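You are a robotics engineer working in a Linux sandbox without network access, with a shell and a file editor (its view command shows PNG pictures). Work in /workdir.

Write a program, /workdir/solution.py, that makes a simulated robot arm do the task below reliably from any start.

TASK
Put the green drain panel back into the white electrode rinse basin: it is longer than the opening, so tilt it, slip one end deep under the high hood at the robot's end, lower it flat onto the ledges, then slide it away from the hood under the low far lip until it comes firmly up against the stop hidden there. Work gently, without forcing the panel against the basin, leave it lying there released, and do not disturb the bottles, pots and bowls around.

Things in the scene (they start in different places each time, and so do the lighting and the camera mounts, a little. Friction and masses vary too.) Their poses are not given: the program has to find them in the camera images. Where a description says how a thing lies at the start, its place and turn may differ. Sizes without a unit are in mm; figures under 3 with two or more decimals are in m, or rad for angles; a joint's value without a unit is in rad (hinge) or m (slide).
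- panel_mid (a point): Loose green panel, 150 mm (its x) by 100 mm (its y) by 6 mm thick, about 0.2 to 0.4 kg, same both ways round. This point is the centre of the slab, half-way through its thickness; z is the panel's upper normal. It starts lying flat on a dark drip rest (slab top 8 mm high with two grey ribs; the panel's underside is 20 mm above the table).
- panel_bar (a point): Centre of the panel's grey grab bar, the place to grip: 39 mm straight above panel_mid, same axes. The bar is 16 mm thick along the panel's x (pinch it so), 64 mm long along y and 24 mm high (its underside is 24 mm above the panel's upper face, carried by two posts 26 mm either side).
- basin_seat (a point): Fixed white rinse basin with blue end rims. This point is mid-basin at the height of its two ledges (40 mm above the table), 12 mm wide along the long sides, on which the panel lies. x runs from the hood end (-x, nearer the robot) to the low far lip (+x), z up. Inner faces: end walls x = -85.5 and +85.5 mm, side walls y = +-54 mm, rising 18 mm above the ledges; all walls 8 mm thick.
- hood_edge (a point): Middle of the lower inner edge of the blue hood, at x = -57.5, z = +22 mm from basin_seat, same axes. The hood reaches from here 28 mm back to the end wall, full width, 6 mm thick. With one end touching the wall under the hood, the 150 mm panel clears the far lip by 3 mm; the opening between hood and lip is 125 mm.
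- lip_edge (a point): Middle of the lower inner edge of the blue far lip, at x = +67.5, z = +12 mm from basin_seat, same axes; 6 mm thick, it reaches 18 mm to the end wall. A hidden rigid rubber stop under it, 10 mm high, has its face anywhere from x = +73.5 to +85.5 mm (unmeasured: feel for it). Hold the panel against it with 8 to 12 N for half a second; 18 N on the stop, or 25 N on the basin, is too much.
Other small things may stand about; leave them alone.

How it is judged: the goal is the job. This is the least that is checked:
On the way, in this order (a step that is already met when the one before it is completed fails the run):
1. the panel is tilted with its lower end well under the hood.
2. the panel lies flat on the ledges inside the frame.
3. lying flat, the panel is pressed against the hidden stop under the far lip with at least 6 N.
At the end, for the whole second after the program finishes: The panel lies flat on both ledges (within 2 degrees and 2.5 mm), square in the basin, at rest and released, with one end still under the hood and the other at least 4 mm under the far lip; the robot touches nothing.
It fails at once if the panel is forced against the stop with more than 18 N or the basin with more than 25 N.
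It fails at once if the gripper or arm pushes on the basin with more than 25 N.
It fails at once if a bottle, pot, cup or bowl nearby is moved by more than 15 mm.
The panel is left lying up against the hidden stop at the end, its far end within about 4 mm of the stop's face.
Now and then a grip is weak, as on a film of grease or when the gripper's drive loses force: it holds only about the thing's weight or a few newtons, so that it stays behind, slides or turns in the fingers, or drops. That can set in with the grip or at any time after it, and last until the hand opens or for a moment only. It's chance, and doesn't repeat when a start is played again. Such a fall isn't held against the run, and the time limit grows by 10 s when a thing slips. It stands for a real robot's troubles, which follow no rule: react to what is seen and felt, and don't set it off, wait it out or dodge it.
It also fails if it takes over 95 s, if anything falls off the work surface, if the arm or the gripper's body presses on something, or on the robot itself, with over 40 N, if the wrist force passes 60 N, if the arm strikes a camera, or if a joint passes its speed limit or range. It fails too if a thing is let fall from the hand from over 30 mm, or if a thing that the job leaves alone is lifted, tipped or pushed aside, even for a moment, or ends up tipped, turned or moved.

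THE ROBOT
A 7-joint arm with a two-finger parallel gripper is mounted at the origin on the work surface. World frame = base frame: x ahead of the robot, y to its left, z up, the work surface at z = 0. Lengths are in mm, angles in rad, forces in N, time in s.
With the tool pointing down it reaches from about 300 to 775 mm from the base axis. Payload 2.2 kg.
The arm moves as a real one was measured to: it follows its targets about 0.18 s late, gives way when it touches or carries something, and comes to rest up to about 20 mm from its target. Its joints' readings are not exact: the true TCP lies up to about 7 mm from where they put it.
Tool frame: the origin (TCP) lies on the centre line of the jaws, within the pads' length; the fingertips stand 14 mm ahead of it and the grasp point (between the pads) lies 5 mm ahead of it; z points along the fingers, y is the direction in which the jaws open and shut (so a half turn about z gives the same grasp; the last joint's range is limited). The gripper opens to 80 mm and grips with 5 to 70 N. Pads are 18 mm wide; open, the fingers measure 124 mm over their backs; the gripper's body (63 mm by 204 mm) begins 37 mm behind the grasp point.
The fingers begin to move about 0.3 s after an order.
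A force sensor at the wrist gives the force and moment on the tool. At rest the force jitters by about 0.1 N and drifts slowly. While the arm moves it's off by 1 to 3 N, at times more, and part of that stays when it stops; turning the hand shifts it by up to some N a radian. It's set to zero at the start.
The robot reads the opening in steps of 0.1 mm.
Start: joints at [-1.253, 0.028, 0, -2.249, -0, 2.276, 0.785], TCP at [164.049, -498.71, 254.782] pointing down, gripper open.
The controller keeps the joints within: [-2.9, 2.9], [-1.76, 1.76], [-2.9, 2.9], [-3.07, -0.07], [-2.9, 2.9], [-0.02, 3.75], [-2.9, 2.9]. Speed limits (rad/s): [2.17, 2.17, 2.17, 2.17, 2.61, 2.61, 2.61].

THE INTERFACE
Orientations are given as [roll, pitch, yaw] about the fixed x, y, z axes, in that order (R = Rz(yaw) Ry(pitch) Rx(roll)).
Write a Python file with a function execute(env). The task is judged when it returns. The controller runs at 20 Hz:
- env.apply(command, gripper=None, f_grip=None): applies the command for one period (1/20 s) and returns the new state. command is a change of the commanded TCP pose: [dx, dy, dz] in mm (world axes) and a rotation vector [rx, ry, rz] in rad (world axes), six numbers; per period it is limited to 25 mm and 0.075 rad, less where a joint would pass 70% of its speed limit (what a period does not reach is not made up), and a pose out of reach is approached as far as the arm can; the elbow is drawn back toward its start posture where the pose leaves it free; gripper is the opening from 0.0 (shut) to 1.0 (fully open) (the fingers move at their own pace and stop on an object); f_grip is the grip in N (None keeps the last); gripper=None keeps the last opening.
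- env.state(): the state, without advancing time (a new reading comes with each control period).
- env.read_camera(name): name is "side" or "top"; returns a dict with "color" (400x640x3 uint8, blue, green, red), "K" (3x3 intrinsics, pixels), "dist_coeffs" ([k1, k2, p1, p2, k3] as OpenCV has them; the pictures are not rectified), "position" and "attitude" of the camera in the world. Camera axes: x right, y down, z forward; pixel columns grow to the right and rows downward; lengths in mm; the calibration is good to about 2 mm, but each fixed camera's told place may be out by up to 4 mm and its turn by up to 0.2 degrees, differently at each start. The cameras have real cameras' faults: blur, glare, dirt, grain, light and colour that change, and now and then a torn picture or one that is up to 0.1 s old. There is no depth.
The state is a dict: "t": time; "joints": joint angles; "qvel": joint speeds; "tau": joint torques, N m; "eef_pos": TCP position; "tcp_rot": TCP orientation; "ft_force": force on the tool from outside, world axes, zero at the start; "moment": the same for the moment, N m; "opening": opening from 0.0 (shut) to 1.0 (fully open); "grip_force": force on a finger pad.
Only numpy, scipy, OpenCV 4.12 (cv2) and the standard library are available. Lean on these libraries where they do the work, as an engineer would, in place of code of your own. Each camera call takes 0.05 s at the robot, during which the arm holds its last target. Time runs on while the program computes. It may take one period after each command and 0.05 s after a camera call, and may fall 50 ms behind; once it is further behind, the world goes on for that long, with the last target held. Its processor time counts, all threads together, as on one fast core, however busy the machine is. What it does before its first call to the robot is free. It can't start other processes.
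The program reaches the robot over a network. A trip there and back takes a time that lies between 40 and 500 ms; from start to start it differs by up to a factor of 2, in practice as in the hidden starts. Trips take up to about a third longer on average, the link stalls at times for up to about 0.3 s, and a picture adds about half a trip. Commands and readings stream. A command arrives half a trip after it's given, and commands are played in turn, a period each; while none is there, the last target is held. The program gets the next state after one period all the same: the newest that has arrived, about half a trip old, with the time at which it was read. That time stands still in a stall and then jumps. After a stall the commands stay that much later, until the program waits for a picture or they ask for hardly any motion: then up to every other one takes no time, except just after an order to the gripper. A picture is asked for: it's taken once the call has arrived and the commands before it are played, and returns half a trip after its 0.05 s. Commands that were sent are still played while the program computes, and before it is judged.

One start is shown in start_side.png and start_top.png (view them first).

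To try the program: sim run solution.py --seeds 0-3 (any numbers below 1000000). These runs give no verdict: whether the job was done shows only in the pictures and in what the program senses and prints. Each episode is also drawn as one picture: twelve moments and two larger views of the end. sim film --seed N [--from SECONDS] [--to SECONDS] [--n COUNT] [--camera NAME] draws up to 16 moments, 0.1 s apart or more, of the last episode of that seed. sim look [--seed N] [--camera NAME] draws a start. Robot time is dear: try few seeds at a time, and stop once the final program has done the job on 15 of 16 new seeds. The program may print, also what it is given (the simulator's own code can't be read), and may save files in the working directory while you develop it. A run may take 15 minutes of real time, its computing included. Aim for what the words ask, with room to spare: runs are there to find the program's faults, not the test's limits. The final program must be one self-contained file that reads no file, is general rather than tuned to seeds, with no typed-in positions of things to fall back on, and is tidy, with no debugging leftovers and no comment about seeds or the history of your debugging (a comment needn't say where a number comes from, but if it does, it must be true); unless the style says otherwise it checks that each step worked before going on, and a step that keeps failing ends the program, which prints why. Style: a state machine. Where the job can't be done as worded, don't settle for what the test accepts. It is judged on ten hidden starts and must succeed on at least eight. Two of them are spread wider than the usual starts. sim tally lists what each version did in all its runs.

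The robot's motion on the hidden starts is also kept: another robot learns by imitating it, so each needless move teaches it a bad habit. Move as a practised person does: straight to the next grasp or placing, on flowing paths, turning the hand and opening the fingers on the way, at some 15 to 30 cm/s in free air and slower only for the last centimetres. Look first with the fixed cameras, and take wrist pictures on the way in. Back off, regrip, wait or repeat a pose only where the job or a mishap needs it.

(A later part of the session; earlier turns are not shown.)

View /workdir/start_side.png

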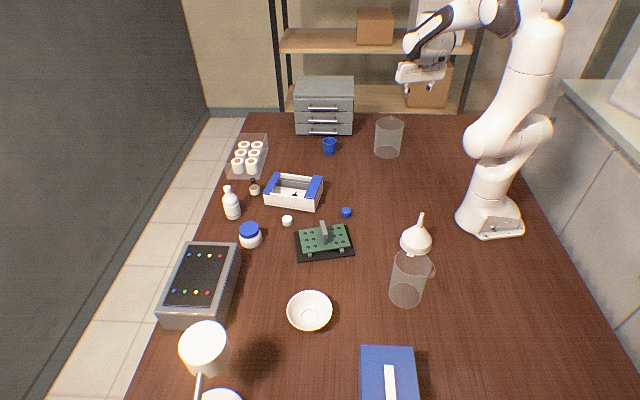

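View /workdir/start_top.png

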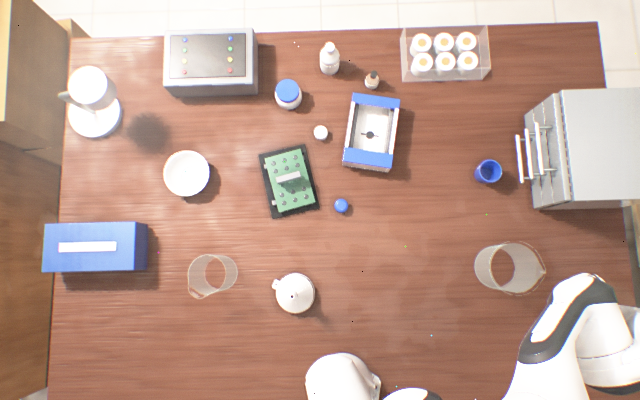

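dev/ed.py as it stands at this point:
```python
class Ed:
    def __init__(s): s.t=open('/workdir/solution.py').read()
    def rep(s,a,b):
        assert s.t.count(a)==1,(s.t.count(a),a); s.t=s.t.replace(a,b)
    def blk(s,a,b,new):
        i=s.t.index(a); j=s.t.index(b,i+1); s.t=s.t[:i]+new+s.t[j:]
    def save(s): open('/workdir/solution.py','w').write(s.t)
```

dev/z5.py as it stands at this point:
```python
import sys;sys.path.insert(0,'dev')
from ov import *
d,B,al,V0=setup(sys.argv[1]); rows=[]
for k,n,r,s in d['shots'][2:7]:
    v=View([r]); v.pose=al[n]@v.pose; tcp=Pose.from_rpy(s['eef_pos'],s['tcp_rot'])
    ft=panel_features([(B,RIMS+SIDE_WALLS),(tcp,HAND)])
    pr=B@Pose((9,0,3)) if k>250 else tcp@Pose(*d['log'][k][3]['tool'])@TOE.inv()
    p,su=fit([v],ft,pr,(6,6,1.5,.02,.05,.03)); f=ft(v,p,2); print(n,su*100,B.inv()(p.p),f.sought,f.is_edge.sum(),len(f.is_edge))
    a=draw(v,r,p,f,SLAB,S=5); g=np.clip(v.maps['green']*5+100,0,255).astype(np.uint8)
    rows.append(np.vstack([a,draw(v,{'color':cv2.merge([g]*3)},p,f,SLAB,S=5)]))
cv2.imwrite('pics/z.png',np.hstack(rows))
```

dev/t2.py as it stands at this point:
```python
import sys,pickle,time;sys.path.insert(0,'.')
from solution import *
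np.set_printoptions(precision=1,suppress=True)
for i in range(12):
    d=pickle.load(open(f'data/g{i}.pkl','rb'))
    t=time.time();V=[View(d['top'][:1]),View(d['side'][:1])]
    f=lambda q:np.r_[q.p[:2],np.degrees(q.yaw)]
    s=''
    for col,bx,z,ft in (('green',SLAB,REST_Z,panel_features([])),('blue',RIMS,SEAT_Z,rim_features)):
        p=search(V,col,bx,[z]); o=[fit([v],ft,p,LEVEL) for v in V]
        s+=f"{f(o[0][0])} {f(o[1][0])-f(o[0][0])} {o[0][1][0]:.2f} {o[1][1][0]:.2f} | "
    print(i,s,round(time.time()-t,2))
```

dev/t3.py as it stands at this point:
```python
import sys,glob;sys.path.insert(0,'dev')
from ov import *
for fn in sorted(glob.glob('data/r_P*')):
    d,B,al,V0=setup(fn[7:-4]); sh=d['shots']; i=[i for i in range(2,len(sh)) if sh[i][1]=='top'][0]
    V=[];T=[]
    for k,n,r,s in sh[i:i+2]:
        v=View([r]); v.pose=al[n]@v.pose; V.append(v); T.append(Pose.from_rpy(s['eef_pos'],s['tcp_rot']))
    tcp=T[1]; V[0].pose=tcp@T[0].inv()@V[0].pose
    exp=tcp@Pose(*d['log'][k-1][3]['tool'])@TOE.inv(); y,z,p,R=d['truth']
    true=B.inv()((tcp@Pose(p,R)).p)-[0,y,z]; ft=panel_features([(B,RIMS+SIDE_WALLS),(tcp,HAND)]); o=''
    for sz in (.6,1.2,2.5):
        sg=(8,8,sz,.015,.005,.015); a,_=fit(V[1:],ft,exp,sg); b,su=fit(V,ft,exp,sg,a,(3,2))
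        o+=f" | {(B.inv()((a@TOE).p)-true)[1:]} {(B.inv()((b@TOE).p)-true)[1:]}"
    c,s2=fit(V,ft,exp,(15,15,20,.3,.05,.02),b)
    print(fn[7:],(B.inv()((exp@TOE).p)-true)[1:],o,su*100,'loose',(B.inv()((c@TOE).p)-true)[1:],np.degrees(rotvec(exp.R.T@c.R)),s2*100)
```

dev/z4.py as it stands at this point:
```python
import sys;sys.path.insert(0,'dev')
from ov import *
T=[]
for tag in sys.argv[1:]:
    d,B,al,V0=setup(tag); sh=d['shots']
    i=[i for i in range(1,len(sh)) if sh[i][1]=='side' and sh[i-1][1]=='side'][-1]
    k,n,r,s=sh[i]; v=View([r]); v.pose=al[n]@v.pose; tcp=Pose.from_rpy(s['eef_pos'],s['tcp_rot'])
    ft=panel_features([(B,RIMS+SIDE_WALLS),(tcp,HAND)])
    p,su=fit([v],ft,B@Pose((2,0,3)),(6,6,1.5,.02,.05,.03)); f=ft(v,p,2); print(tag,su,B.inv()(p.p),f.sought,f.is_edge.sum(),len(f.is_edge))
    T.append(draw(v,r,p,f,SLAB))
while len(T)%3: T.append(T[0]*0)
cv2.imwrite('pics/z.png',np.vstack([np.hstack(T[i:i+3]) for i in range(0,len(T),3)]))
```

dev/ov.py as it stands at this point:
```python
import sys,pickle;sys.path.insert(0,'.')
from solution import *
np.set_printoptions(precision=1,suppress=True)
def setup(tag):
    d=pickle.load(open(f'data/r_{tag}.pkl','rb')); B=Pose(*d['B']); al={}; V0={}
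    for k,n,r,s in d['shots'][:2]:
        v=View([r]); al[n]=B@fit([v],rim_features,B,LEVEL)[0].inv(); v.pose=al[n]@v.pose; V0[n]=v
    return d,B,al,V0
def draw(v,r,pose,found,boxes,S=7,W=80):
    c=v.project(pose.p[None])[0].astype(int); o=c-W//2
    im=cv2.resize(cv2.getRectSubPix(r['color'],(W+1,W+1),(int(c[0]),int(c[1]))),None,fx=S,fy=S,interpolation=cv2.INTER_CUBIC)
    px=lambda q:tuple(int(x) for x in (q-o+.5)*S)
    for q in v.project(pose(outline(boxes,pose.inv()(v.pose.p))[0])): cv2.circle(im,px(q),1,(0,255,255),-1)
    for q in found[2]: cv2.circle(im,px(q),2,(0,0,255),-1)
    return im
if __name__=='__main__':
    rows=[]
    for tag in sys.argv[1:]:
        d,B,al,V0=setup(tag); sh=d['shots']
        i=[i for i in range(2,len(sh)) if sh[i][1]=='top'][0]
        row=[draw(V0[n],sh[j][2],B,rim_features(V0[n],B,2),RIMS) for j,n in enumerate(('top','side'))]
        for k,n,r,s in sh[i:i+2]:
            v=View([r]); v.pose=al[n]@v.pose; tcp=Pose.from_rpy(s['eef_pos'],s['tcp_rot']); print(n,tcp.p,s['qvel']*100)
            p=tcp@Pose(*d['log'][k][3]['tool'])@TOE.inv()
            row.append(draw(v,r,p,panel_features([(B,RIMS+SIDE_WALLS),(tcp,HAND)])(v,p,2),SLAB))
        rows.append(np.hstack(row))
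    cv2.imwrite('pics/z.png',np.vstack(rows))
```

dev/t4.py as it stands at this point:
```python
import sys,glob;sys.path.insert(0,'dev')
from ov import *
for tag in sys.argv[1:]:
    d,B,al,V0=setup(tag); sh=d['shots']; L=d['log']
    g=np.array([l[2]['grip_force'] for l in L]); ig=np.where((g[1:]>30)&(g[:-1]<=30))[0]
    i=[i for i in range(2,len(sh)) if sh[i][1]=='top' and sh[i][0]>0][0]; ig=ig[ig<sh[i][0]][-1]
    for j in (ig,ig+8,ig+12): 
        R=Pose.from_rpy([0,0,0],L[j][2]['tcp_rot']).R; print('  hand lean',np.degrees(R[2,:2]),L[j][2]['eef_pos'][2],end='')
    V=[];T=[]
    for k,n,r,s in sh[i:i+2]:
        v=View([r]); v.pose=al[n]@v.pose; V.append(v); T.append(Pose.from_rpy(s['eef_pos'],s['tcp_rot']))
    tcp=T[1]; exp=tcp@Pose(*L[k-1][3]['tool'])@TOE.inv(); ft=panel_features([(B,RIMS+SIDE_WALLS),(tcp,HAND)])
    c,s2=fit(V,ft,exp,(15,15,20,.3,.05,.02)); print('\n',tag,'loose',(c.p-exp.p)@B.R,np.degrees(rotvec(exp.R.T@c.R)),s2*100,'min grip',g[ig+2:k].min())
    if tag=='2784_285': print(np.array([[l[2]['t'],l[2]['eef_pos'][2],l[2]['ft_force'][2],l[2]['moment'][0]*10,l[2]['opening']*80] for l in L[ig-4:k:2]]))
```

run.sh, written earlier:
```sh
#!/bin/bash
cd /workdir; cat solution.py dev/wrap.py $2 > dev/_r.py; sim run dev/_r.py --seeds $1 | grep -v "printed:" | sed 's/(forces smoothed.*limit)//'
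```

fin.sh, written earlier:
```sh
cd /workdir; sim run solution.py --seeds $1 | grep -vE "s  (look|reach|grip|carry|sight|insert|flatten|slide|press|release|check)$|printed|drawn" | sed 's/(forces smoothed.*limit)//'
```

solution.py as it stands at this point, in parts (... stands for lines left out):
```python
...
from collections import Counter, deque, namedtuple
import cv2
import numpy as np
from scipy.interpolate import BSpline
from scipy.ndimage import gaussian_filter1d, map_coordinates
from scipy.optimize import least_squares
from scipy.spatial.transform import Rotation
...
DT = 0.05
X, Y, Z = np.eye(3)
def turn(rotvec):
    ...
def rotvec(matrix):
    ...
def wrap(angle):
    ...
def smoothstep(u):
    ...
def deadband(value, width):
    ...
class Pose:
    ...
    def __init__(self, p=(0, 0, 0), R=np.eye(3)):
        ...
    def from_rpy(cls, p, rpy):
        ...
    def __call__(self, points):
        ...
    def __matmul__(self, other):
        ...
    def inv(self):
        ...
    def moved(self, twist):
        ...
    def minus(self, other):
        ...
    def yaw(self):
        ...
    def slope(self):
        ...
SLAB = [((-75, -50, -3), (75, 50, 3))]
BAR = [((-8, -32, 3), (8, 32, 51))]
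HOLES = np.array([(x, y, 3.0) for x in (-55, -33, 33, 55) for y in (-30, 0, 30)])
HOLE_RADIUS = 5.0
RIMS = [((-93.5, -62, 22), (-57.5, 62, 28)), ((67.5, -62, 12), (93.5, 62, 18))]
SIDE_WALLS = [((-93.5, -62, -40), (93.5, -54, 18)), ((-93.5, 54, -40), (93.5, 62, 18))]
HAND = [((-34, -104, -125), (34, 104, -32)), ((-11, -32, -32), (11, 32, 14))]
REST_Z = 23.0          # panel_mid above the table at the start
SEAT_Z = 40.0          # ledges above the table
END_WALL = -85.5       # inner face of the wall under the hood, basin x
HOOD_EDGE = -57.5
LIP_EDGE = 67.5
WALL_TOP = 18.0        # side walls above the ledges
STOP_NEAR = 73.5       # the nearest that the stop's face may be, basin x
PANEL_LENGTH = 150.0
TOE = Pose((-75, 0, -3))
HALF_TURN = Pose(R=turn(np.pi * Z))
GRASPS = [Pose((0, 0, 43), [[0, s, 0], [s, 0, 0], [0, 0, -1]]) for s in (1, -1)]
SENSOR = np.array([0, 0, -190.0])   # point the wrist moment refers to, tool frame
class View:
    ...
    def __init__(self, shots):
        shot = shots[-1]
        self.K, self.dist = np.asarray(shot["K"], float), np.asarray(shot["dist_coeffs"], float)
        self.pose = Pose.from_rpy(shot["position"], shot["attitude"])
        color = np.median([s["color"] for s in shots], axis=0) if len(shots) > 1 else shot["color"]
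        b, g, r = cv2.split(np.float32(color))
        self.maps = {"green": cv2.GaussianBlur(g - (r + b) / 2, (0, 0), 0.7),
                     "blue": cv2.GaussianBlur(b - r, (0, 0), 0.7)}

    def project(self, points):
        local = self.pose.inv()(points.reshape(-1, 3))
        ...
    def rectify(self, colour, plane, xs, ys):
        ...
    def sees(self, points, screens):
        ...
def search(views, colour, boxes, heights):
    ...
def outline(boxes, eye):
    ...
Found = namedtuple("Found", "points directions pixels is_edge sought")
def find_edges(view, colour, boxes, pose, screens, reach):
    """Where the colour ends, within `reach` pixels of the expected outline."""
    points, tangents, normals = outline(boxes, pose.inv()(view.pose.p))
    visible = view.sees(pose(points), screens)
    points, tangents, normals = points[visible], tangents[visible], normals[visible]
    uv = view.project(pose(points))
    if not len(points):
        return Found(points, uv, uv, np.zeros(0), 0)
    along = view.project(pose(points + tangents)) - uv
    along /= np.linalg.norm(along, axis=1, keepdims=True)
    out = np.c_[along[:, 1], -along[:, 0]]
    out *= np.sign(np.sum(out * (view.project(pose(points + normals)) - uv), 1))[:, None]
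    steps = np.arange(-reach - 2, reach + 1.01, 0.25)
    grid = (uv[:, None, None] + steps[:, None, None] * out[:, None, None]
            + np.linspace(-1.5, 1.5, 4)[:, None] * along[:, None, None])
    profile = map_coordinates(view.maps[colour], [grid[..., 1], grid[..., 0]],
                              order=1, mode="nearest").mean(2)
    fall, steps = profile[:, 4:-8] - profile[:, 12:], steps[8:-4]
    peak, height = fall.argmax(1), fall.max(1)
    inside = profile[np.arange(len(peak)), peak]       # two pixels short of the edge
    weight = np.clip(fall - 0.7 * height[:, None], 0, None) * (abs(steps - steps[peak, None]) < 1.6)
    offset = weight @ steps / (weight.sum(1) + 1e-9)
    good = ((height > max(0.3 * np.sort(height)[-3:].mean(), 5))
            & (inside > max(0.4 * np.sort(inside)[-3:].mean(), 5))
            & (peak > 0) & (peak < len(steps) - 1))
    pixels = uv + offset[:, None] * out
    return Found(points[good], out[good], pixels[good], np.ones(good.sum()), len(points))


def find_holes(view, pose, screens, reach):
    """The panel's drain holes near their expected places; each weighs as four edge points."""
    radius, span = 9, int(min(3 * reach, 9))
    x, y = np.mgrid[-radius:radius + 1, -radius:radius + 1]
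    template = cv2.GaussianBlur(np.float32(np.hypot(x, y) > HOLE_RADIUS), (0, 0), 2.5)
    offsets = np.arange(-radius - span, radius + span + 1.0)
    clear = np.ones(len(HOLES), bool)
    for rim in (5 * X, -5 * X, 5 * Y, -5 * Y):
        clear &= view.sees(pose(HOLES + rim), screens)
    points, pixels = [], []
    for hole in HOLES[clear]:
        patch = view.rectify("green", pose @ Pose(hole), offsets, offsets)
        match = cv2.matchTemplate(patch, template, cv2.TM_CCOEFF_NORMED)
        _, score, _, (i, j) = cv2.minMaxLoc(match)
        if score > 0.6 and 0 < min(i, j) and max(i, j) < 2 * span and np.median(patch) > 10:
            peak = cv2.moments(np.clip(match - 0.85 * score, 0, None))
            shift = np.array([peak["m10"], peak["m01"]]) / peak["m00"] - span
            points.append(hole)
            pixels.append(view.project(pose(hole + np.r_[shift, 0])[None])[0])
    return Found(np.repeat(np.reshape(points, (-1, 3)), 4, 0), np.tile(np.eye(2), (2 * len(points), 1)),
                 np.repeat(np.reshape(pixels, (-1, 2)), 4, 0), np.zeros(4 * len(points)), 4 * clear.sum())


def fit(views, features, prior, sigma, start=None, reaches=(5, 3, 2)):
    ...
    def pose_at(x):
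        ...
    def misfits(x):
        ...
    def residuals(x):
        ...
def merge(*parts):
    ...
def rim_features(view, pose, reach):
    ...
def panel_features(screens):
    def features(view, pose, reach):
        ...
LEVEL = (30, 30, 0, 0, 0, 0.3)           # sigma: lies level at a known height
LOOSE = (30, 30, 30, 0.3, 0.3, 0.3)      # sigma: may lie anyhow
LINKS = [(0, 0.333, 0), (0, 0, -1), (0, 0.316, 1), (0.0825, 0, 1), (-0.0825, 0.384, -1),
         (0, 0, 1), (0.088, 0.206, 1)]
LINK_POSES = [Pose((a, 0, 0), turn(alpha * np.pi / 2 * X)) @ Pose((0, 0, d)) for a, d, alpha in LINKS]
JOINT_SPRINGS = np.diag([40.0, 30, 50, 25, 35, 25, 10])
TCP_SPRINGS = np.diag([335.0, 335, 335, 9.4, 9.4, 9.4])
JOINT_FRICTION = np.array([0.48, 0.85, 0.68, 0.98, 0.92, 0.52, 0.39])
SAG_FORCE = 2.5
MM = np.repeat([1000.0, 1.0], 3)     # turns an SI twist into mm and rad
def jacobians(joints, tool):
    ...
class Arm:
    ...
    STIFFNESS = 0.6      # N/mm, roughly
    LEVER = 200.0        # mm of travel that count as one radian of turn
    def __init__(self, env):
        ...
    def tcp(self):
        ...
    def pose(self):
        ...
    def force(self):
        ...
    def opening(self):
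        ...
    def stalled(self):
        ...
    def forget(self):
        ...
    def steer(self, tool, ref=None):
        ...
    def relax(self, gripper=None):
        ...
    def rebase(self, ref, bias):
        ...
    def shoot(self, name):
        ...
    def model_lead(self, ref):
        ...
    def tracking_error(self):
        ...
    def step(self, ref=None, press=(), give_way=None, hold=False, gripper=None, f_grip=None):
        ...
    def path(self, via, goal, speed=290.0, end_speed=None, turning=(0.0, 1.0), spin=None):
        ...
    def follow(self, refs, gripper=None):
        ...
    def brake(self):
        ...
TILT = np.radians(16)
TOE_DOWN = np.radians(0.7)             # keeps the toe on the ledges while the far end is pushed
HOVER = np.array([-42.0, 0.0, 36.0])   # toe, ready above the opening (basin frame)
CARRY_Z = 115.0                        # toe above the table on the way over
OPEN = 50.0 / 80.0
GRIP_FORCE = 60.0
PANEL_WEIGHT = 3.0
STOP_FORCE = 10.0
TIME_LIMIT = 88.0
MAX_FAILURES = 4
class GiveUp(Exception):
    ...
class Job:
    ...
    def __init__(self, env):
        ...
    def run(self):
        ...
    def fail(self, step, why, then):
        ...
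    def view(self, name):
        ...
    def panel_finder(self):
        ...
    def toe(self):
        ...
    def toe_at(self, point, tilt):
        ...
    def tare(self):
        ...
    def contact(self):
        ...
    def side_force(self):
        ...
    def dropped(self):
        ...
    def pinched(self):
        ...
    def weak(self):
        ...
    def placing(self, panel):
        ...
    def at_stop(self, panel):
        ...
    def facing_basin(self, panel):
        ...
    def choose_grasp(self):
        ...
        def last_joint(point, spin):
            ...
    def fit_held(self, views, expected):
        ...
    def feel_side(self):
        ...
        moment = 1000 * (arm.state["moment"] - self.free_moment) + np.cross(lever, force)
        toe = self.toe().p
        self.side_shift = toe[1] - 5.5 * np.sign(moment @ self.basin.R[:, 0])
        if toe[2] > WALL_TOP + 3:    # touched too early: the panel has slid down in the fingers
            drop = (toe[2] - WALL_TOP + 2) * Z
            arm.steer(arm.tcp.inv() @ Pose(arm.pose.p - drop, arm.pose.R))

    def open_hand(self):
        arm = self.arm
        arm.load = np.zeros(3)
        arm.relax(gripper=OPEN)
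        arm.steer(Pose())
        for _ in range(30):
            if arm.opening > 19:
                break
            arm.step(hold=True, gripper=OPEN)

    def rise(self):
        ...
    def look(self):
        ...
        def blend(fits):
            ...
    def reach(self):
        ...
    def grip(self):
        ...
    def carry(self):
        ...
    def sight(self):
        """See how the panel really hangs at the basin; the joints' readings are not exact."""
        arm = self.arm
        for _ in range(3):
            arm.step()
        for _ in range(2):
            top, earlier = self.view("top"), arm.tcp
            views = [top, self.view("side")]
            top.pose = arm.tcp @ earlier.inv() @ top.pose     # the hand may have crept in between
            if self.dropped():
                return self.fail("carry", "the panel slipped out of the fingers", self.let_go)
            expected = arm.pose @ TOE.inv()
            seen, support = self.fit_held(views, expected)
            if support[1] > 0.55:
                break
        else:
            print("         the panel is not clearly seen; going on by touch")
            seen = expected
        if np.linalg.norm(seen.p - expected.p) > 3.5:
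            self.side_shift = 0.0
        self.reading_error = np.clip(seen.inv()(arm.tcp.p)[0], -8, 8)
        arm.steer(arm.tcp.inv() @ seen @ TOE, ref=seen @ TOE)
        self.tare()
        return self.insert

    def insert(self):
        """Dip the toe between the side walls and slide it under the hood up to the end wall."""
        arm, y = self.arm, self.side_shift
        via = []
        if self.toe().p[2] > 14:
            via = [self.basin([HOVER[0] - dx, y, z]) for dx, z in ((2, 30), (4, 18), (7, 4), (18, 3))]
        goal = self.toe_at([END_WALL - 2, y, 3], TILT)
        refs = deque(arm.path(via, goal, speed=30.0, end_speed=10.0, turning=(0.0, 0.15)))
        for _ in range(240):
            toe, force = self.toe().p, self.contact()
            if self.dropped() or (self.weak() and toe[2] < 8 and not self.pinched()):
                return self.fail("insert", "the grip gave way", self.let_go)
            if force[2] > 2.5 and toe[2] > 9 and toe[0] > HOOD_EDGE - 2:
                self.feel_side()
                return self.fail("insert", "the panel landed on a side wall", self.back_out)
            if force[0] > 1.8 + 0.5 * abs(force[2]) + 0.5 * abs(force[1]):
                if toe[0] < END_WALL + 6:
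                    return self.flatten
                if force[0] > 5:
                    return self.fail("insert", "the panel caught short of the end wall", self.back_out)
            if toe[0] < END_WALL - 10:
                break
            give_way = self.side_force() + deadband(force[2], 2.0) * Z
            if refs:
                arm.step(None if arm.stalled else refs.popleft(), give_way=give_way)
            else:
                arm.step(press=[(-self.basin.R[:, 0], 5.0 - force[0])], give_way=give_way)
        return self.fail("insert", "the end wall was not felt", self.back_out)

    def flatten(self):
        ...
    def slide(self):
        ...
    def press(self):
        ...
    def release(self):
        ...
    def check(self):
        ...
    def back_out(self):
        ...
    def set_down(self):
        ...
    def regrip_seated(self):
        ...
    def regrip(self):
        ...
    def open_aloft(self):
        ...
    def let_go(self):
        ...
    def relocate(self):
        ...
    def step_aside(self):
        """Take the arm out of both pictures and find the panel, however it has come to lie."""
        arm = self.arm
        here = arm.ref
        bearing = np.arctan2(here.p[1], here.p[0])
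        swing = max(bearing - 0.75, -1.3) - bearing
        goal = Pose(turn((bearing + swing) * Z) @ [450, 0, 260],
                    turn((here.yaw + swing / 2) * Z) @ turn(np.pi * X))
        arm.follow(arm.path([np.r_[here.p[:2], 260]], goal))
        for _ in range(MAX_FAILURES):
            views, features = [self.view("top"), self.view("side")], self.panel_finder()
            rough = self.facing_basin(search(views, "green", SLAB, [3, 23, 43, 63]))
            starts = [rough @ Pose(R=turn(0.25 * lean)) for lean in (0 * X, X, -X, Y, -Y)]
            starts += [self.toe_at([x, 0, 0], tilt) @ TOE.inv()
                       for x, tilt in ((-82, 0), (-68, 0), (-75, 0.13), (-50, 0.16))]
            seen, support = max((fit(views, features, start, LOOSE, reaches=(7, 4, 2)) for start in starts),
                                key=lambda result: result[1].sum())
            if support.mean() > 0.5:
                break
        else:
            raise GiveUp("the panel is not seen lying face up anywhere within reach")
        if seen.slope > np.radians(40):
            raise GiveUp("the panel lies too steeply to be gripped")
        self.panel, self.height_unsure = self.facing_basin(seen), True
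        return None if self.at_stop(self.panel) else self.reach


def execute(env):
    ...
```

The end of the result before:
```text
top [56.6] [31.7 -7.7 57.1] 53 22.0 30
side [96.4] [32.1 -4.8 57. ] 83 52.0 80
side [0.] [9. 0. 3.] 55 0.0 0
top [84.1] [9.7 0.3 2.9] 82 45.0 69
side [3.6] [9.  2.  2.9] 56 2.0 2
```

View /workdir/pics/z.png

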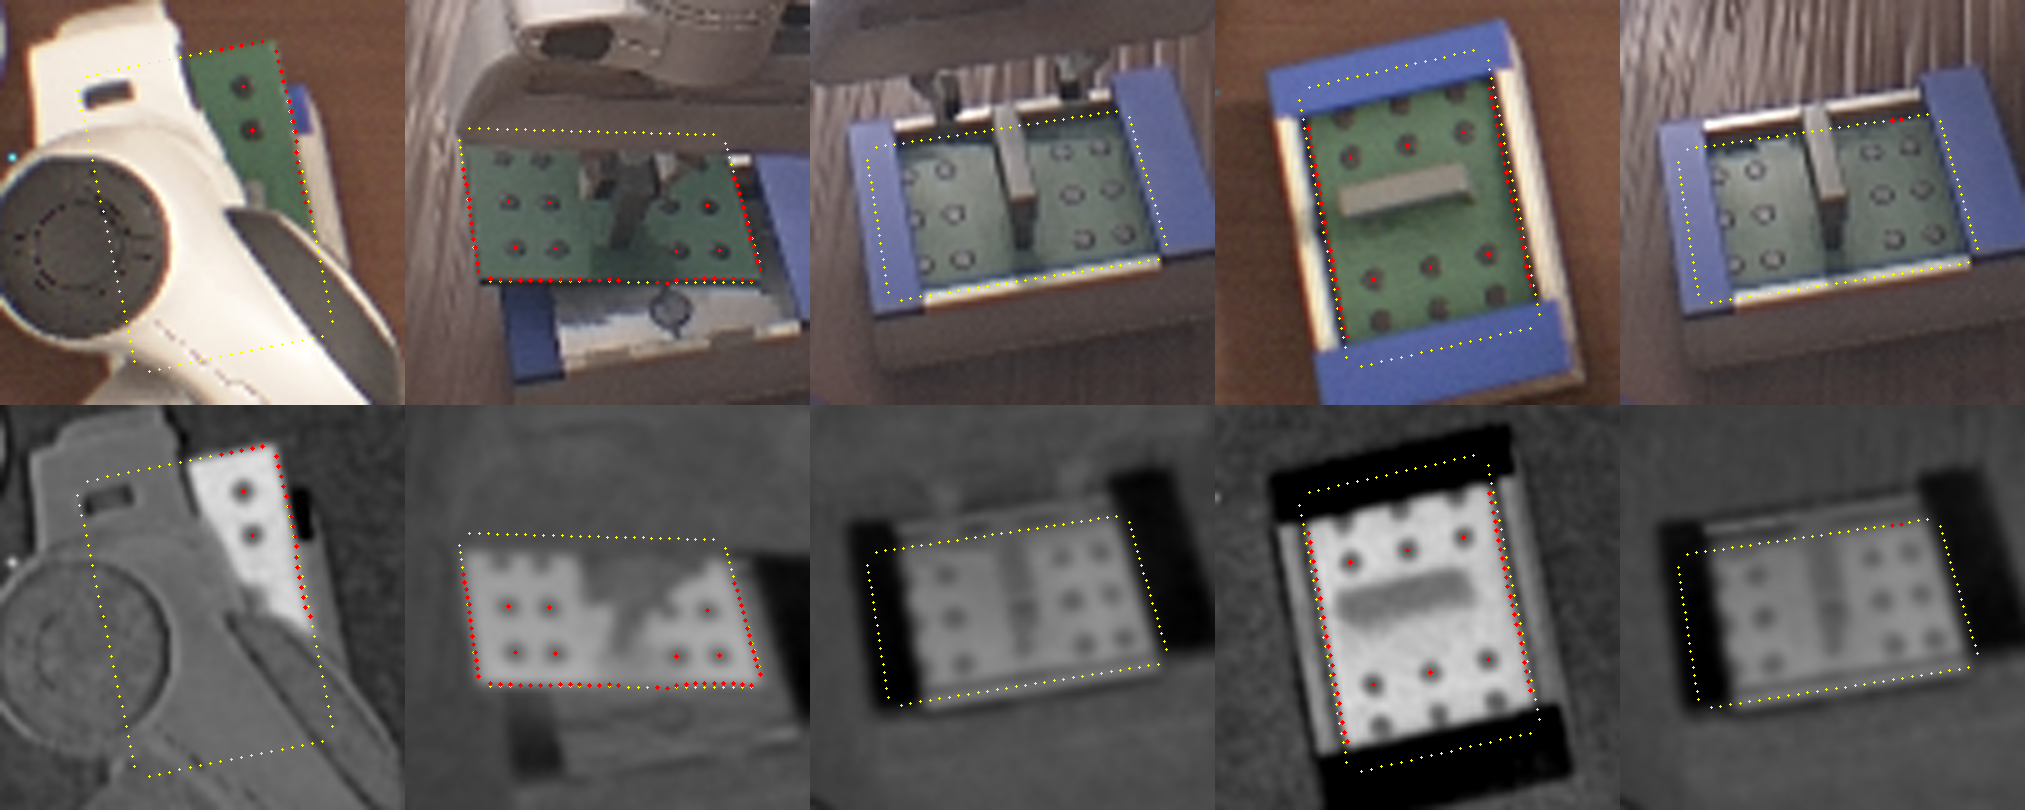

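```bash
cd /workdir; python3 - <<'E'
import sys,re;sys.path.insert(0,'dev')
from ed import Ed
e=Ed()
e.rep('''                     "blue": cv2.GaussianBlur(b - r, (0, 0), 0.7)}
''','''                     "blue": cv2.GaussianBlur(b - r, (0, 0), 0.7)}
        grain = np.median(abs(np.diff(self.maps["green"][::4, ::2], axis=1)))
        self.faintest = np.clip(5 * grain, 2.0, 5.0)     # least colour that counts as seen
''')
e.rep("np.sort(height)[-3:].mean(), 5)","np.sort(height)[-3:].mean(), view.faintest)")
e.rep("np.sort(inside)[-3:].mean(), 5)","np.sort(inside)[-3:].mean(), view.faintest)")
e.rep("        if score > 0.6 and 0 < min(i, j) and max(i, j) < 2 * span and np.median(patch) > 10:",
"        on_green = np.median(patch) > 1.5 * view.faintest\n        if on_green and score > 0.6 and 0 < min(i, j) and max(i, j) < 2 * span:")
e.rep("if support.mean() > 0.5:","if support.mean() > 0.5 or support.max() > 0.75:")
e.save()
E
python3 dev/z5.py 2704_391; python3 dev/t2.py; python3 dev/t3.py | cut -c1-65;  python3 dev/z4.py 2784_285 2663_196 2732_306 2842_168 D2 D0
cat > dev/t5.py <<'E'
import sys,glob;sys.path.insert(0,'dev')
from ov import *
for fn in sorted(glob.glob('data/r_*')):
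    try: d,B,al,V0=setup(fn[7:-4])
    except KeyError: continue
    ft=panel_features([(B,RIMS+SIDE_WALLS)])
    print('%.1f:'%V0['side'].faintest,[round(float(fit([V0['side']],ft,B@Pose((x,0,3)),(8,8,0,0,0,.1))[1][0]),2) for x in (-8,4)],end=' ')
E
echo "empty-basin false support:"; python3 dev/t5.py
```

```text
top [56.6] [31.7 -7.7 57.1] 53 22.0 30
side [100.] [32.1 -4.9 57. ] 83 55.0 83
side [76.4] [9.5 2.9 2.8] 56 12.0 44
top [84.1] [9.7 0.3 2.9] 82 45.0 69
side [85.5] [9.5 2.6 2.8] 55 11.0 47
0 [471.9 -75.5  33. ] [-5.2  2.5  0.3] 1.00 1.00 | [509.4 270.7 -16.6] [-5.9  0.7  0.2] 0.94 1.00 |  0.25
1 [550.9  90.8 -18.9] [ 2.5 -6.7  0. ] 1.00 0.97 | [ 473.  -259.1    8.7] [ 2.5 -4.8  0.1] 1.00 0.99 |  0.24
2 [ 598.  -188.     2.2] [1.6 6.6 0.1] 1.00 1.00 | [619.8 154.3 -14.1] [0.7 5.3 0.1] 0.98 1.00 |  0.22
3 [ 629.4 -226.5   -1.1] [5.9 6.1 1. ] 1.00 0.93 | [482.9 293.8 -14.7] [2.1 1.2 0.4] 1.00 1.00 |  0.25
4 [ 419.7 -276.1  -12.7] [-1.2 -1.4 -0.1] 1.00 0.91 | [537.  246.7   6.1] [-0.9  2.3 -0.2] 0.99 1.00 |  0.23
5 [ 574.6 -201.3   41.1] [2.5 0.9 0. ] 1.00 1.00 | [507.1 273.1  -9.1] [0.8 0.3 0.1] 0.86 0.98 |  0.24
6 [ 553.5 -262.3  -17.4] [-1.7 -5.8  0. ] 1.00 0.97 | [542.9 243.1   9.7] [-2.6 -5.   0.1] 1.00 1.00 |  0.22
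7 [ 632.9 -204.6  -36.5] [ 0.9  0.8 -0.4] 1.00 0.97 | [603.  254.8  -4.1] [ 1.7  0.4 -0.5] 0.99 1.00 |  0.24
8 [566.3 307.5   7.8] [3.  1.8 0. ] 1.00 0.99 | [ 532.9 -275.8   -9.3] [ 3.2  1.9 -0.2] 0.99 0.99 |  0.24
9 [614.7 125.7 -15.1] [-4.1  7.6  0.5] 0.86 0.96 | [ 620.8 -124.5    9.6] [-3.6 13.   0.2] 0.80 1.00 |  0.24
10 [ 447.2 -277.    14.7] [0.3 7.7 0.6] 0.98 0.96 | [616.1 161.2 -12.1] [-2.8  6.5 -0.1] 0.98 1.00 |  0.24
11 [ 612.7 -177.1    1.6] [ 8.3 -2.5 -0.2] 1.00 1.00 | [538.  149.2 -16.2] [ 7.8 -2.5 -0.1] 1.00 1.00 |  0.23
P2555_291.pkl [-1.3 -0.3]  | [-0.2 -0.3] [ 0.1 -0.3] | [-0.2 -0.3
P2582_374.pkl [-7.2  0.1]  | [0.  0.1] [-0.4 -0.1] | [-0.2 -0.1] 
P2652_300.pkl [ 5.6 -1.1]  | [ 0.4 -1. ] [-0.  -1.2] | [ 0.4 -1. 
P2662_363.pkl [-4.8  0. ]  | [ 0.4 -0.1] [0.7 0. ] | [ 0.2 -0.2] 
P2671_499.pkl [ 7.9 -1.2]  | [ 0.5 -1.1] [ 0.9 -1.3] | [ 0.6 -1. 
P2951_234.pkl [ 1.  -0.1]  | [ 1.9 -0.1] [ 0.8 -0.5] | [ 1.9 -0. 
2784_285 [0.5] [-2.3 -4.5  3.4] 54 17.0 29
2663_196 [0.7] [4.8 2.8 2.9] 55 17.0 37
2732_306 [0.6] [ 8.6 -1.   3.1] 55 16.0 32
2842_168 [0.6] [1.8 1.1 2.8] 67 18.0 42
D2 [0.5] [2.5 3.2 2.8] 48 15.0 27
D0 [0.7] [ 9.5 -1.   3.1] 53 15.0 35
empty-basin false support:
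2.2: [0.0, 0.17] 2.0: [0.09, 0.0] 5.0: [0.0, 0.0] 2.0: [0.0, 0.0] 2.0: [0.0, 0.0] 2.0: [0.0, 0.0] 3.6: [0.0, 0.0] 2.0: [0.0, 0.0] 2.0: [0.0, 0.0] 2.0: [0.0, 0.0] 2.0: [0.0, 0.0] 3.5: [0.0, 0.0] 2.4: [0.0, 0.0] 5.0: [0.0, 0.0] 2.0: [0.0, 0.0] 2.0: [0.0, 0.0] 2.0: [0.09, 0.0] 2.0: [0.0, 0.0] 2.2: [0.0, 0.17] 2.0: [0.09, 0.0] 2.0: [0.0, 0.0] 2.0: [0.0, 0.0] 3.6: [0.0, 0.0] 2.0: [0.0, 0.0]
```

```bash
cd /workdir; md5sum solution.py; bash dev/fin.sh 400-407
```

```text
697b0582caeae45ef359cdbd272dd44f  solution.py
seed 400: ran (24.56 s, 0.37 s of it while the program computed)
  peaks : {'wrist_N': 12.72, 'joint_speed': 0.31}
             held 10.8 N on the stop, felt 16.9 mm under the lip
    Done: the panel is seen lying flat, 18.4 mm under the lip.
seed 401: ran (21.52 s, 0.34 s of it while the program computed)
  peaks : {'wrist_N': 11.35, 'joint_speed': 0.39}
             held 9.9 N on the stop, felt 6.9 mm under the lip
    Done: the panel is seen lying flat, 7.6 mm under the lip.
seed 402: ran (21.97 s, 0.38 s of it while the program computed)
  peaks : {'wrist_N': 12.13, 'joint_speed': 0.37}
             held 11.0 N on the stop, felt 7.3 mm under the lip
    Done: the panel is seen lying flat, 7.1 mm under the lip.
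seed 403: ran (23.6 s, 0.36 s of it while the program computed)
  peaks : {'wrist_N': 10.81, 'joint_speed': 0.34}
             held 9.7 N on the stop, felt 7.8 mm under the lip
    Done: the panel is seen lying flat, 9.7 mm under the lip.
seed 404: ran (23.48 s, 0.32 s of it while the program computed)
  peaks : {'wrist_N': 13.95, 'joint_speed': 0.36}
             held 10.9 N on the stop, felt 11.2 mm under the lip
    Done: the panel is seen lying flat, 10.5 mm under the lip.
seed 405: ran (32.28 s, 2.64 s of it while the program computed)
  peaks : {'wrist_N': 7.37, 'joint_speed': 0.37}
             the panel is not clearly seen; going on by touch
             insert failed: the panel landed on a side wall
     11.9 s  back_out
             the panel is not clearly seen; going on by touch
             insert failed: the panel caught short of the end wall
     19.7 s  back_out
             the panel is not clearly seen; going on by touch
             insert failed: the panel caught short of the end wall
     25.2 s  back_out
             the panel is not clearly seen; going on by touch
             insert failed: the panel caught short of the end wall
    Gave up: insert failed 4 times, last because the panel caught short of the end wall.
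seed 406: ran (23.1 s, 0.32 s of it while the program computed)
  peaks : {'wrist_N': 12.29, 'joint_speed': 0.44}
             held 10.4 N on the stop, felt 12.5 mm under the lip
    Done: the panel is seen lying flat, 12.4 mm under the lip.
seed 407: ran (23.48 s, 0.32 s of it while the program computed)
  peaks : {'wrist_N': 11.94, 'joint_speed': 0.51}
             held 10.2 N on the stop, felt 10.7 mm under the lip
    Done: the panel is seen lying flat, 10.6 mm under the lip.
8 run
```

```bash
cd /workdir; cp $(ls -t pics/film_*_405.png | head -1) pics/f405.png; sim film --seed 405 --from 5 --to 20 --n 16 --camera side; cp pics/part_*_405.png pics/f405b.png; dev/run.sh 405-405
```

View /workdir/pics/f405.png

```text
picture: /workdir/pics/part_1_405.png
seed 405: ran (30.62 s, 0.39 s of it while the program computed)
  peaks : {'wrist_N': 12.54, 'joint_speed': 0.39}
      0.0 s  look
      0.5 s  reach
      5.1 s  grip
      6.0 s  carry
             carry failed: the grip went weak on lifting
      6.5 s  set_down
      7.4 s  regrip
      8.6 s  grip
      9.6 s  carry
             carry failed: the grip went weak on lifting
     10.0 s  set_down
     10.9 s  regrip
     12.0 s  grip
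     13.0 s  carry
     15.5 s  sight
     16.3 s  insert
     19.6 s  flatten
     21.5 s  slide
             slide failed: the grip gave way
     22.3 s  regrip_seated
     22.3 s  regrip
     23.3 s  grip
     24.4 s  slide
     26.0 s  press
             held 11.0 N on the stop, felt 13.4 mm under the lip
     27.1 s  release
     28.8 s  check
    Done: the panel is seen lying flat, 15.4 mm under the lip.
    LOG 2897_188 lag 8 [ 632. -158.   40.] 13
seed 405 drawn, picture: /workdir/pics/film_62_405.png
1 run
```

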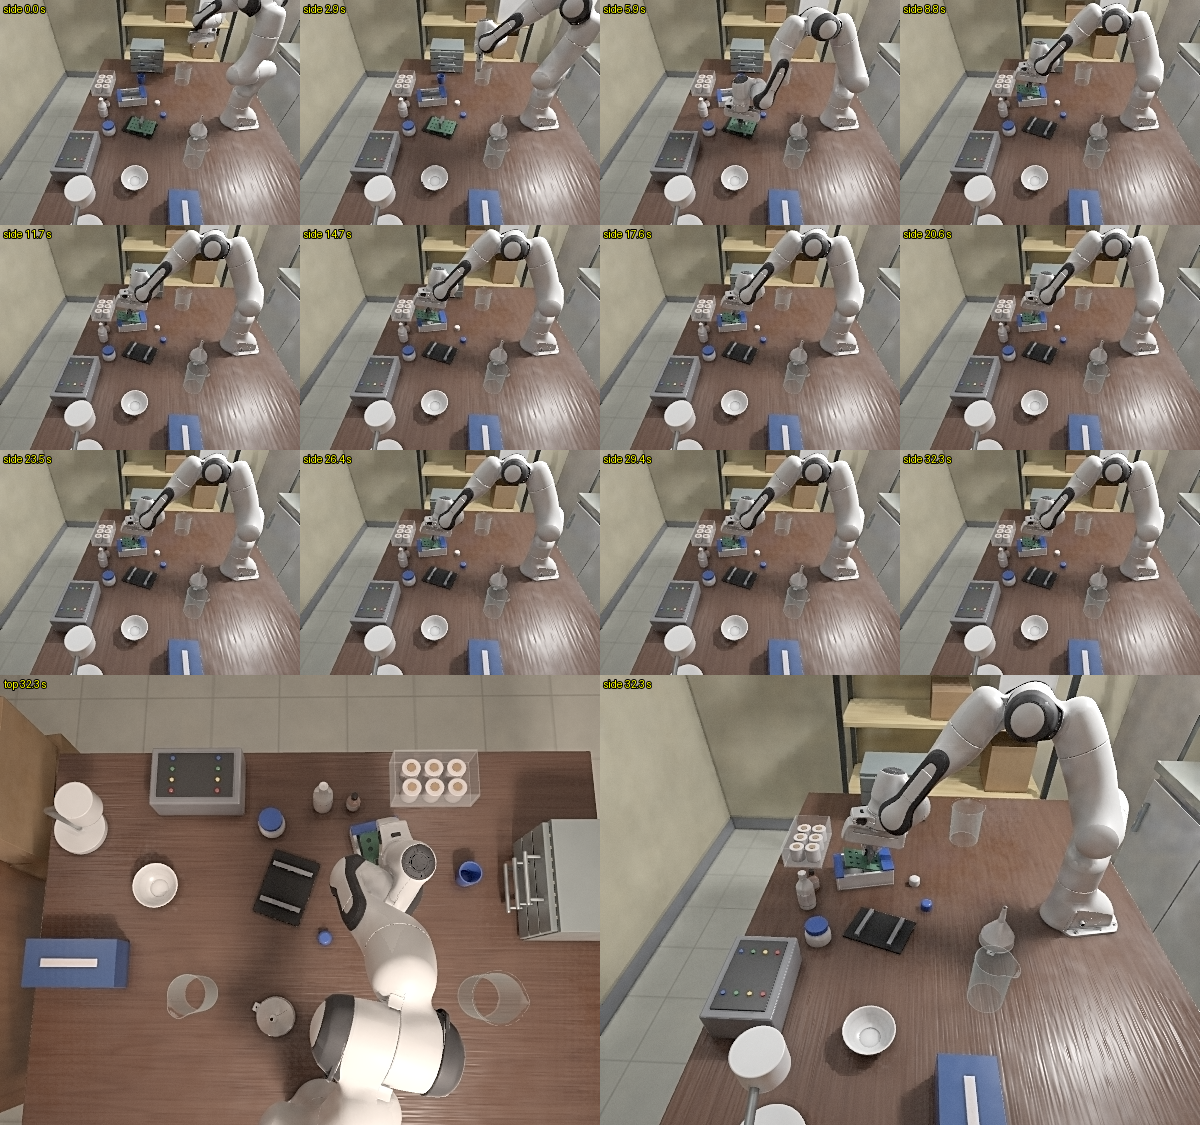

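```bash
cd /workdir; python3 -c "
import cv2,numpy as np
a=cv2.imread('pics/f405b.png'); print(a.shape); H,W=a.shape[0]//4,a.shape[1]//4
T=[cv2.resize(a[r*H+int(.17*H):r*H+int(.62*H),c*W+int(.3*W):c*W+int(.6*W)],(480,480),interpolation=cv2.INTER_CUBIC) for r in range(2) for c in range(4)]
b=cv2.imread('pics/f405.png')
T+=[cv2.resize(b[800:900,820:920],(480,480),interpolation=cv2.INTER_CUBIC),cv2.resize(b[800:900,325:425],(480,480),interpolation=cv2.INTER_CUBIC)]; T+=[T[0]*0]*2
cv2.imwrite('pics/z.png',np.vstack([np.hstack(T[i:i+4]) for i in (0,4,8)]))"; python3 dev/ov.py 2897_188 >/dev/null; mv pics/z.png pics/z1.png;  python3 -c "
import cv2,numpy as np
a=cv2.imread('pics/f405b.png'); H,W=a.shape[0]//4,a.shape[1]//4
T=[cv2.resize(a[r*H+int(.17*H):r*H+int(.62*H),c*W+int(.3*W):c*W+int(.6*W)],(480,480),interpolation=cv2.INTER_CUBIC) for r in range(2) for c in range(4)]
b=cv2.imread('pics/f405.png')
T+=[cv2.resize(b[800:900,820:920],(480,480),interpolation=cv2.INTER_CUBIC),cv2.resize(b[800:900,325:425],(480,480),interpolation=cv2.INTER_CUBIC)]; T+=[T[0]*0]*2
cv2.imwrite('pics/z.png',np.vstack([np.hstack(T[i:i+4]) for i in (0,4,8)]))"; python3 dev/t4.py 2897_188
```

View /workdir/pics/z.png

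View /workdir/pics/z1.png

```text
(900, 1200, 3)
  hand lean [0.  0.1] 62.97348056785665  hand lean [0.  0.1] 63.003529383276025  hand lean [0.  0.3] 64.59814114287872
 2897_188 loose [-5.4  5.   1.1] [ 1.3 -0.8  0.1] [38.9 54.7] min grip 59.97762322425842
```

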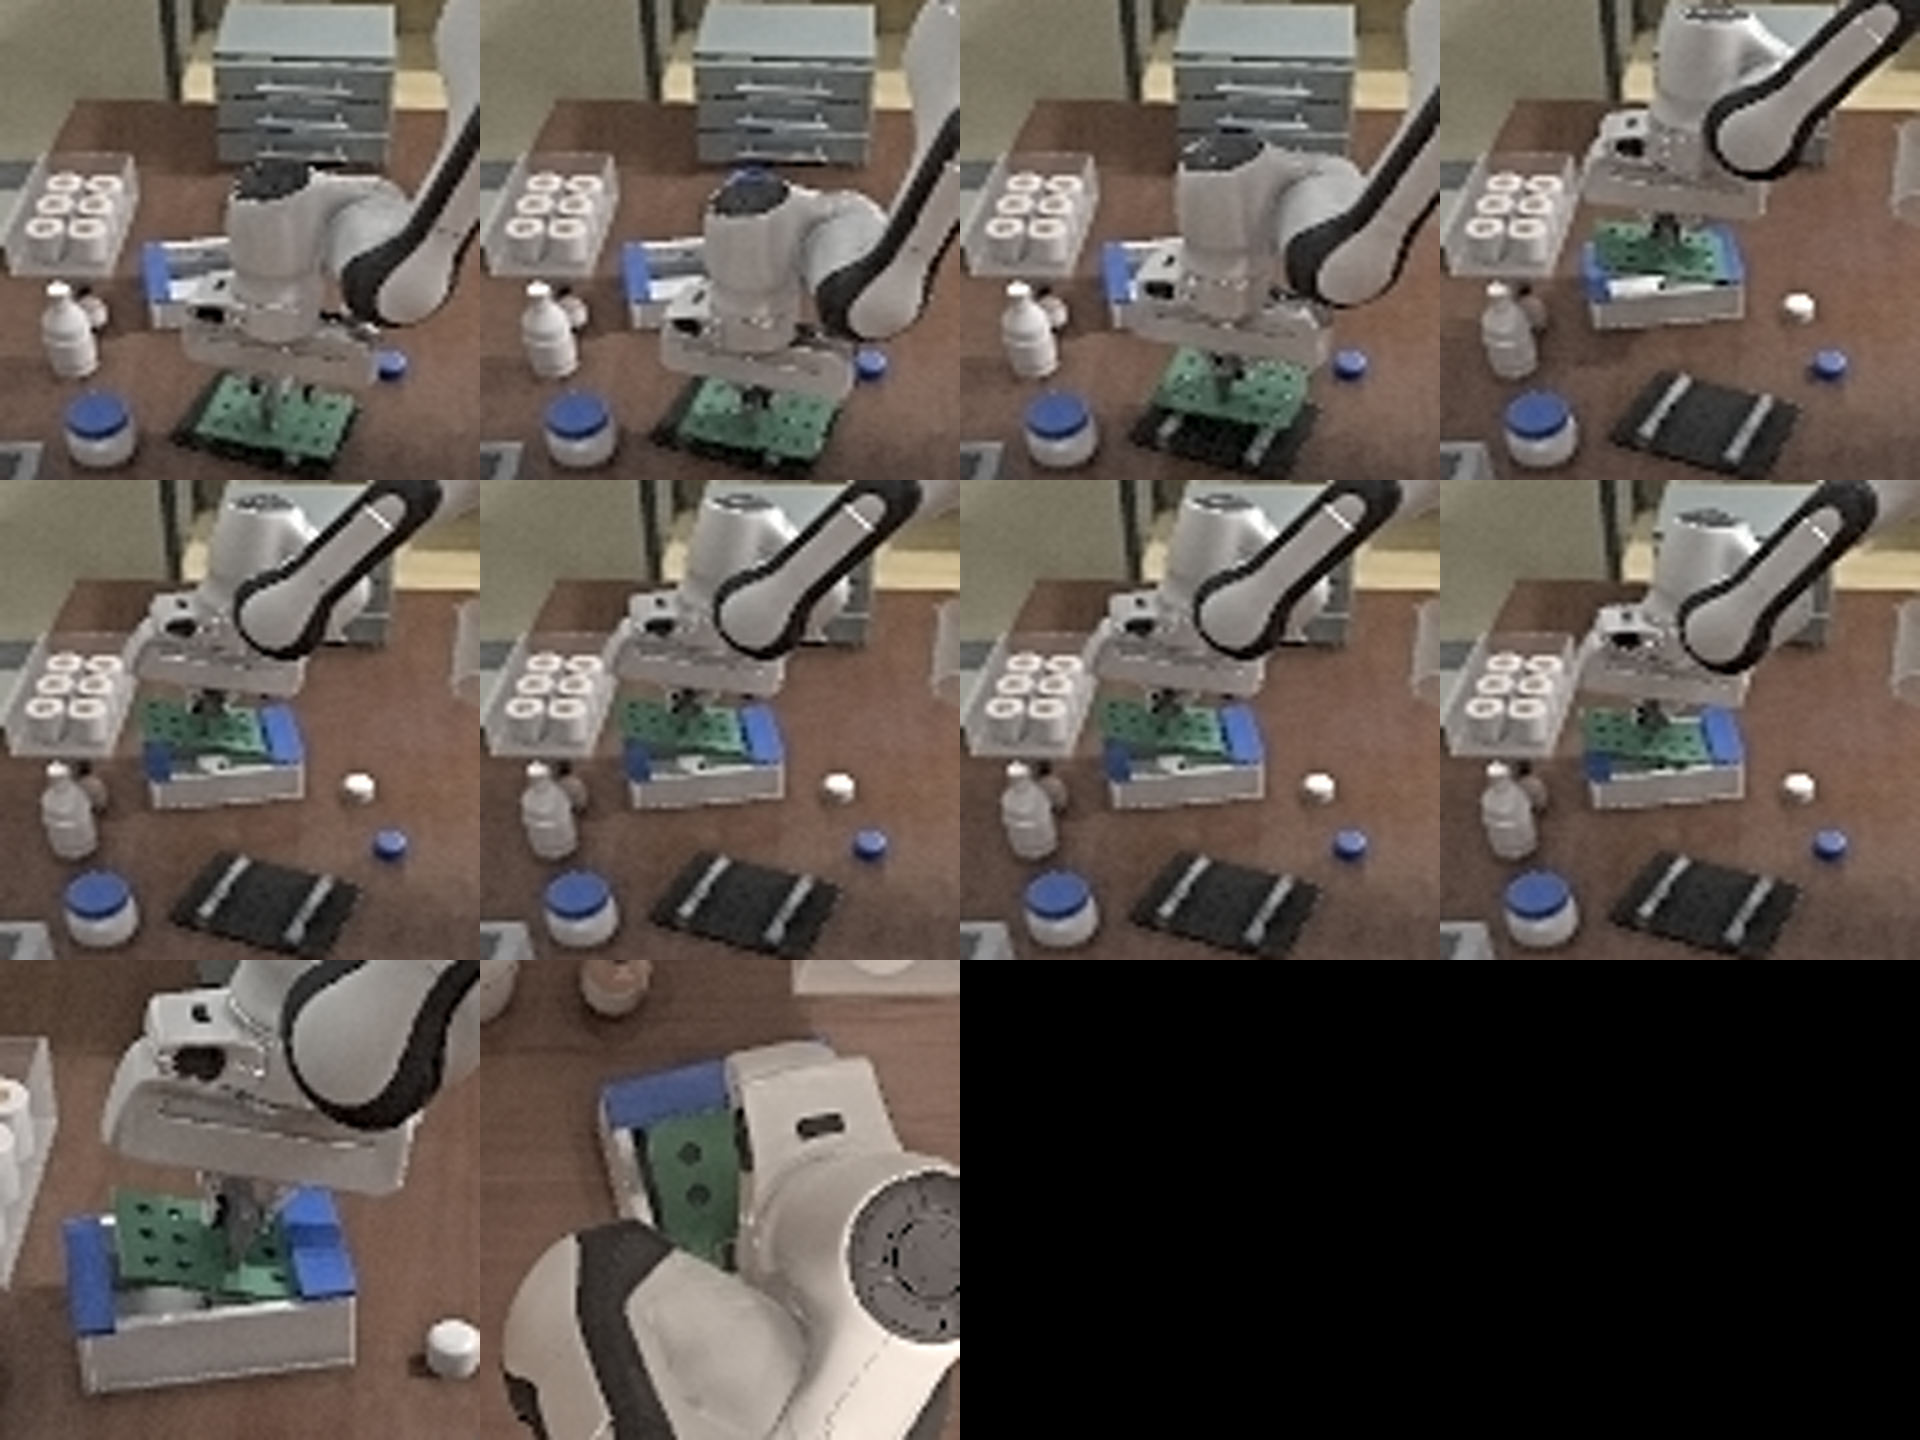

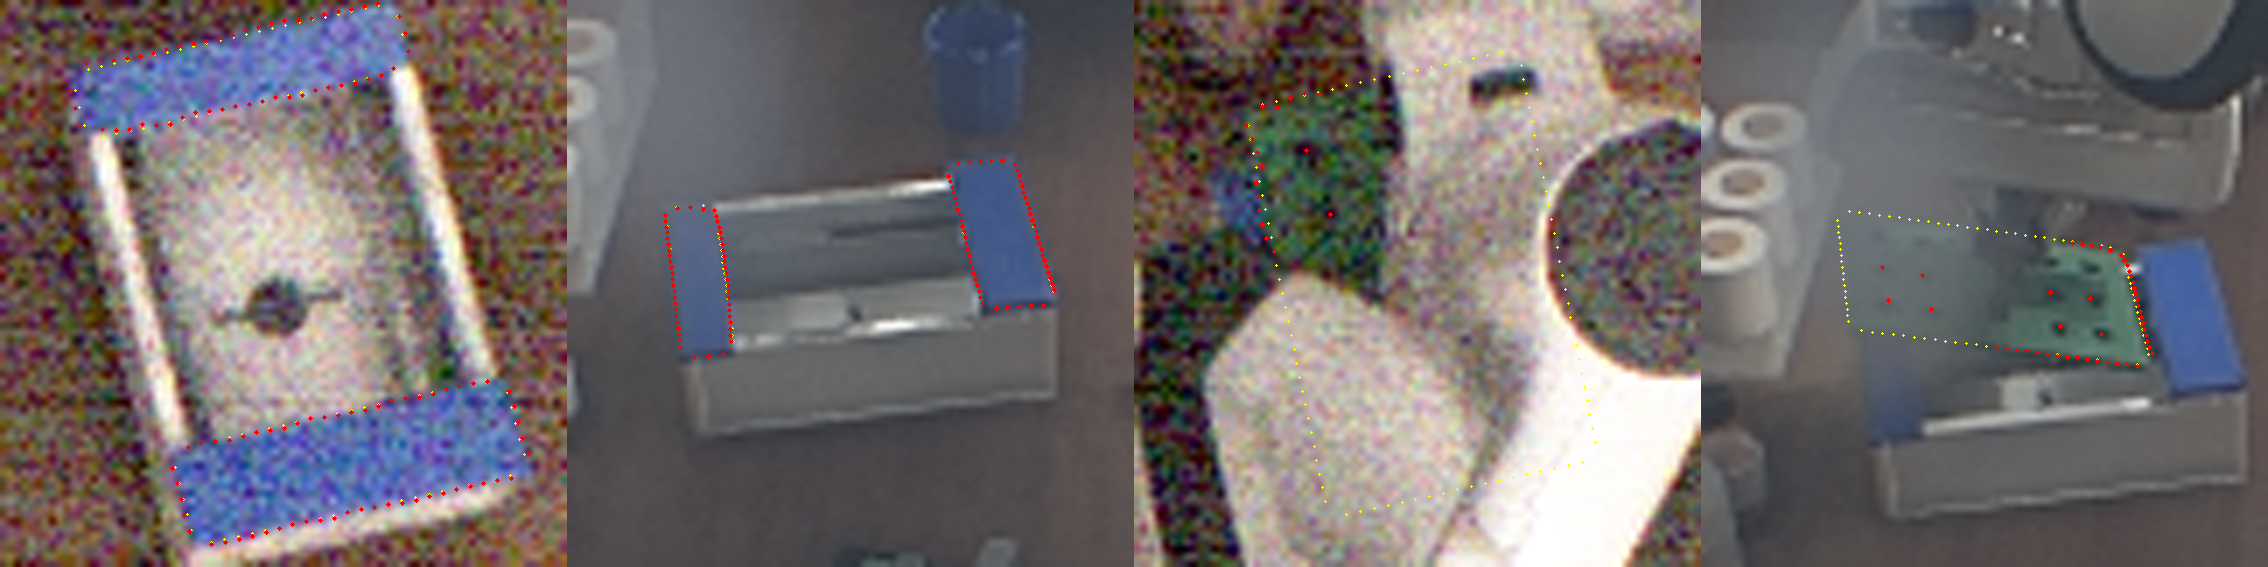

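```bash
cd /workdir; python3 - <<'E'
import sys,re;sys.path.insert(0,'dev')
from ed import Ed
e=Ed()
e.rep("            if support[1] > 0.55:\n                break","            if support.sum() > 0.45:     # dirt or glare may hide much of it\n                break")
e.rep('''                if toe[0] < END_WALL + 6:
                    return self.flatten''','''                if toe[0] < END_WALL + 13:
                    self.correct_by_wall()
                    return self.flatten''')
e.rep("if toe[0] < END_WALL - 10:","if toe[0] < END_WALL - 12:")
e.rep("    def open_hand(self):",'''    def correct_by_wall(self):
        """The toe is at the end wall: believe that, if the estimate says otherwise."""
        arm = self.arm
        miss = self.toe().p[0] - (END_WALL + 6 * np.sin(TILT))    # the upper corner touches first
        if abs(miss) > 3:
            self.reading_error += miss
            arm.steer(arm.tcp.inv() @ Pose(arm.pose.p - miss * self.basin.R[:, 0], arm.pose.R))

    def open_hand(self):''')
e.save()
E
cat > dev/blind.py <<'E'
Job.fit_held=lambda self,v,e:(e,np.zeros(2))
E
dev/run.sh 405-405 dev/blind.py; dev/run.sh 5-5 dev/blind.py
```

```text
seed 405: ran (25.12 s, 0.23 s of it while the program computed)
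  peaks : {'wrist_N': 11.09, 'joint_speed': 0.37}
      0.0 s  look
      0.5 s  reach
      5.1 s  grip
      6.0 s  carry
      8.5 s  sight
             the panel is not clearly seen; going on by touch
     10.0 s  insert
             insert failed: the panel landed on a side wall
     11.4 s  back_out
     12.4 s  sight
             the panel is not clearly seen; going on by touch
     14.0 s  insert
     16.6 s  flatten
     18.5 s  slide
     20.5 s  press
             held 9.5 N on the stop, felt 13.3 mm under the lip
     21.6 s  release
     23.4 s  check
    Done: the panel is seen lying flat, 15.4 mm under the lip.
    LOG 2897_188 lag 8 [ 632. -158.   40.] 13
seed 405 drawn, picture: /workdir/pics/film_63_405.png
1 run
seed 5: ran (30.72 s, 0.29 s of it while the program computed)
  peaks : {'wrist_N': 10.85, 'joint_speed': 0.49}
      0.0 s  look
      0.8 s  reach
      5.3 s  grip
      6.3 s  carry
      9.6 s  sight
             the panel is not clearly seen; going on by touch
     11.2 s  insert
             insert failed: the panel landed on a side wall
     12.7 s  back_out
     13.8 s  sight
             the panel is not clearly seen; going on by touch
     15.5 s  insert
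             insert failed: the panel landed on a side wall
     16.9 s  back_out
     18.0 s  sight
             the panel is not clearly seen; going on by touch
     19.5 s  insert
     22.2 s  flatten
     24.2 s  slide
     26.1 s  press
             held 9.2 N on the stop, felt 11.8 mm under the lip
     27.1 s  release
     28.8 s  check
    Done: the panel is seen lying flat, 10.7 mm under the lip.
    LOG 2671_499 lag 8 [508. 273.  40.] -9
seed 5 drawn, picture: /workdir/pics/film_64_5.png
1 run
```

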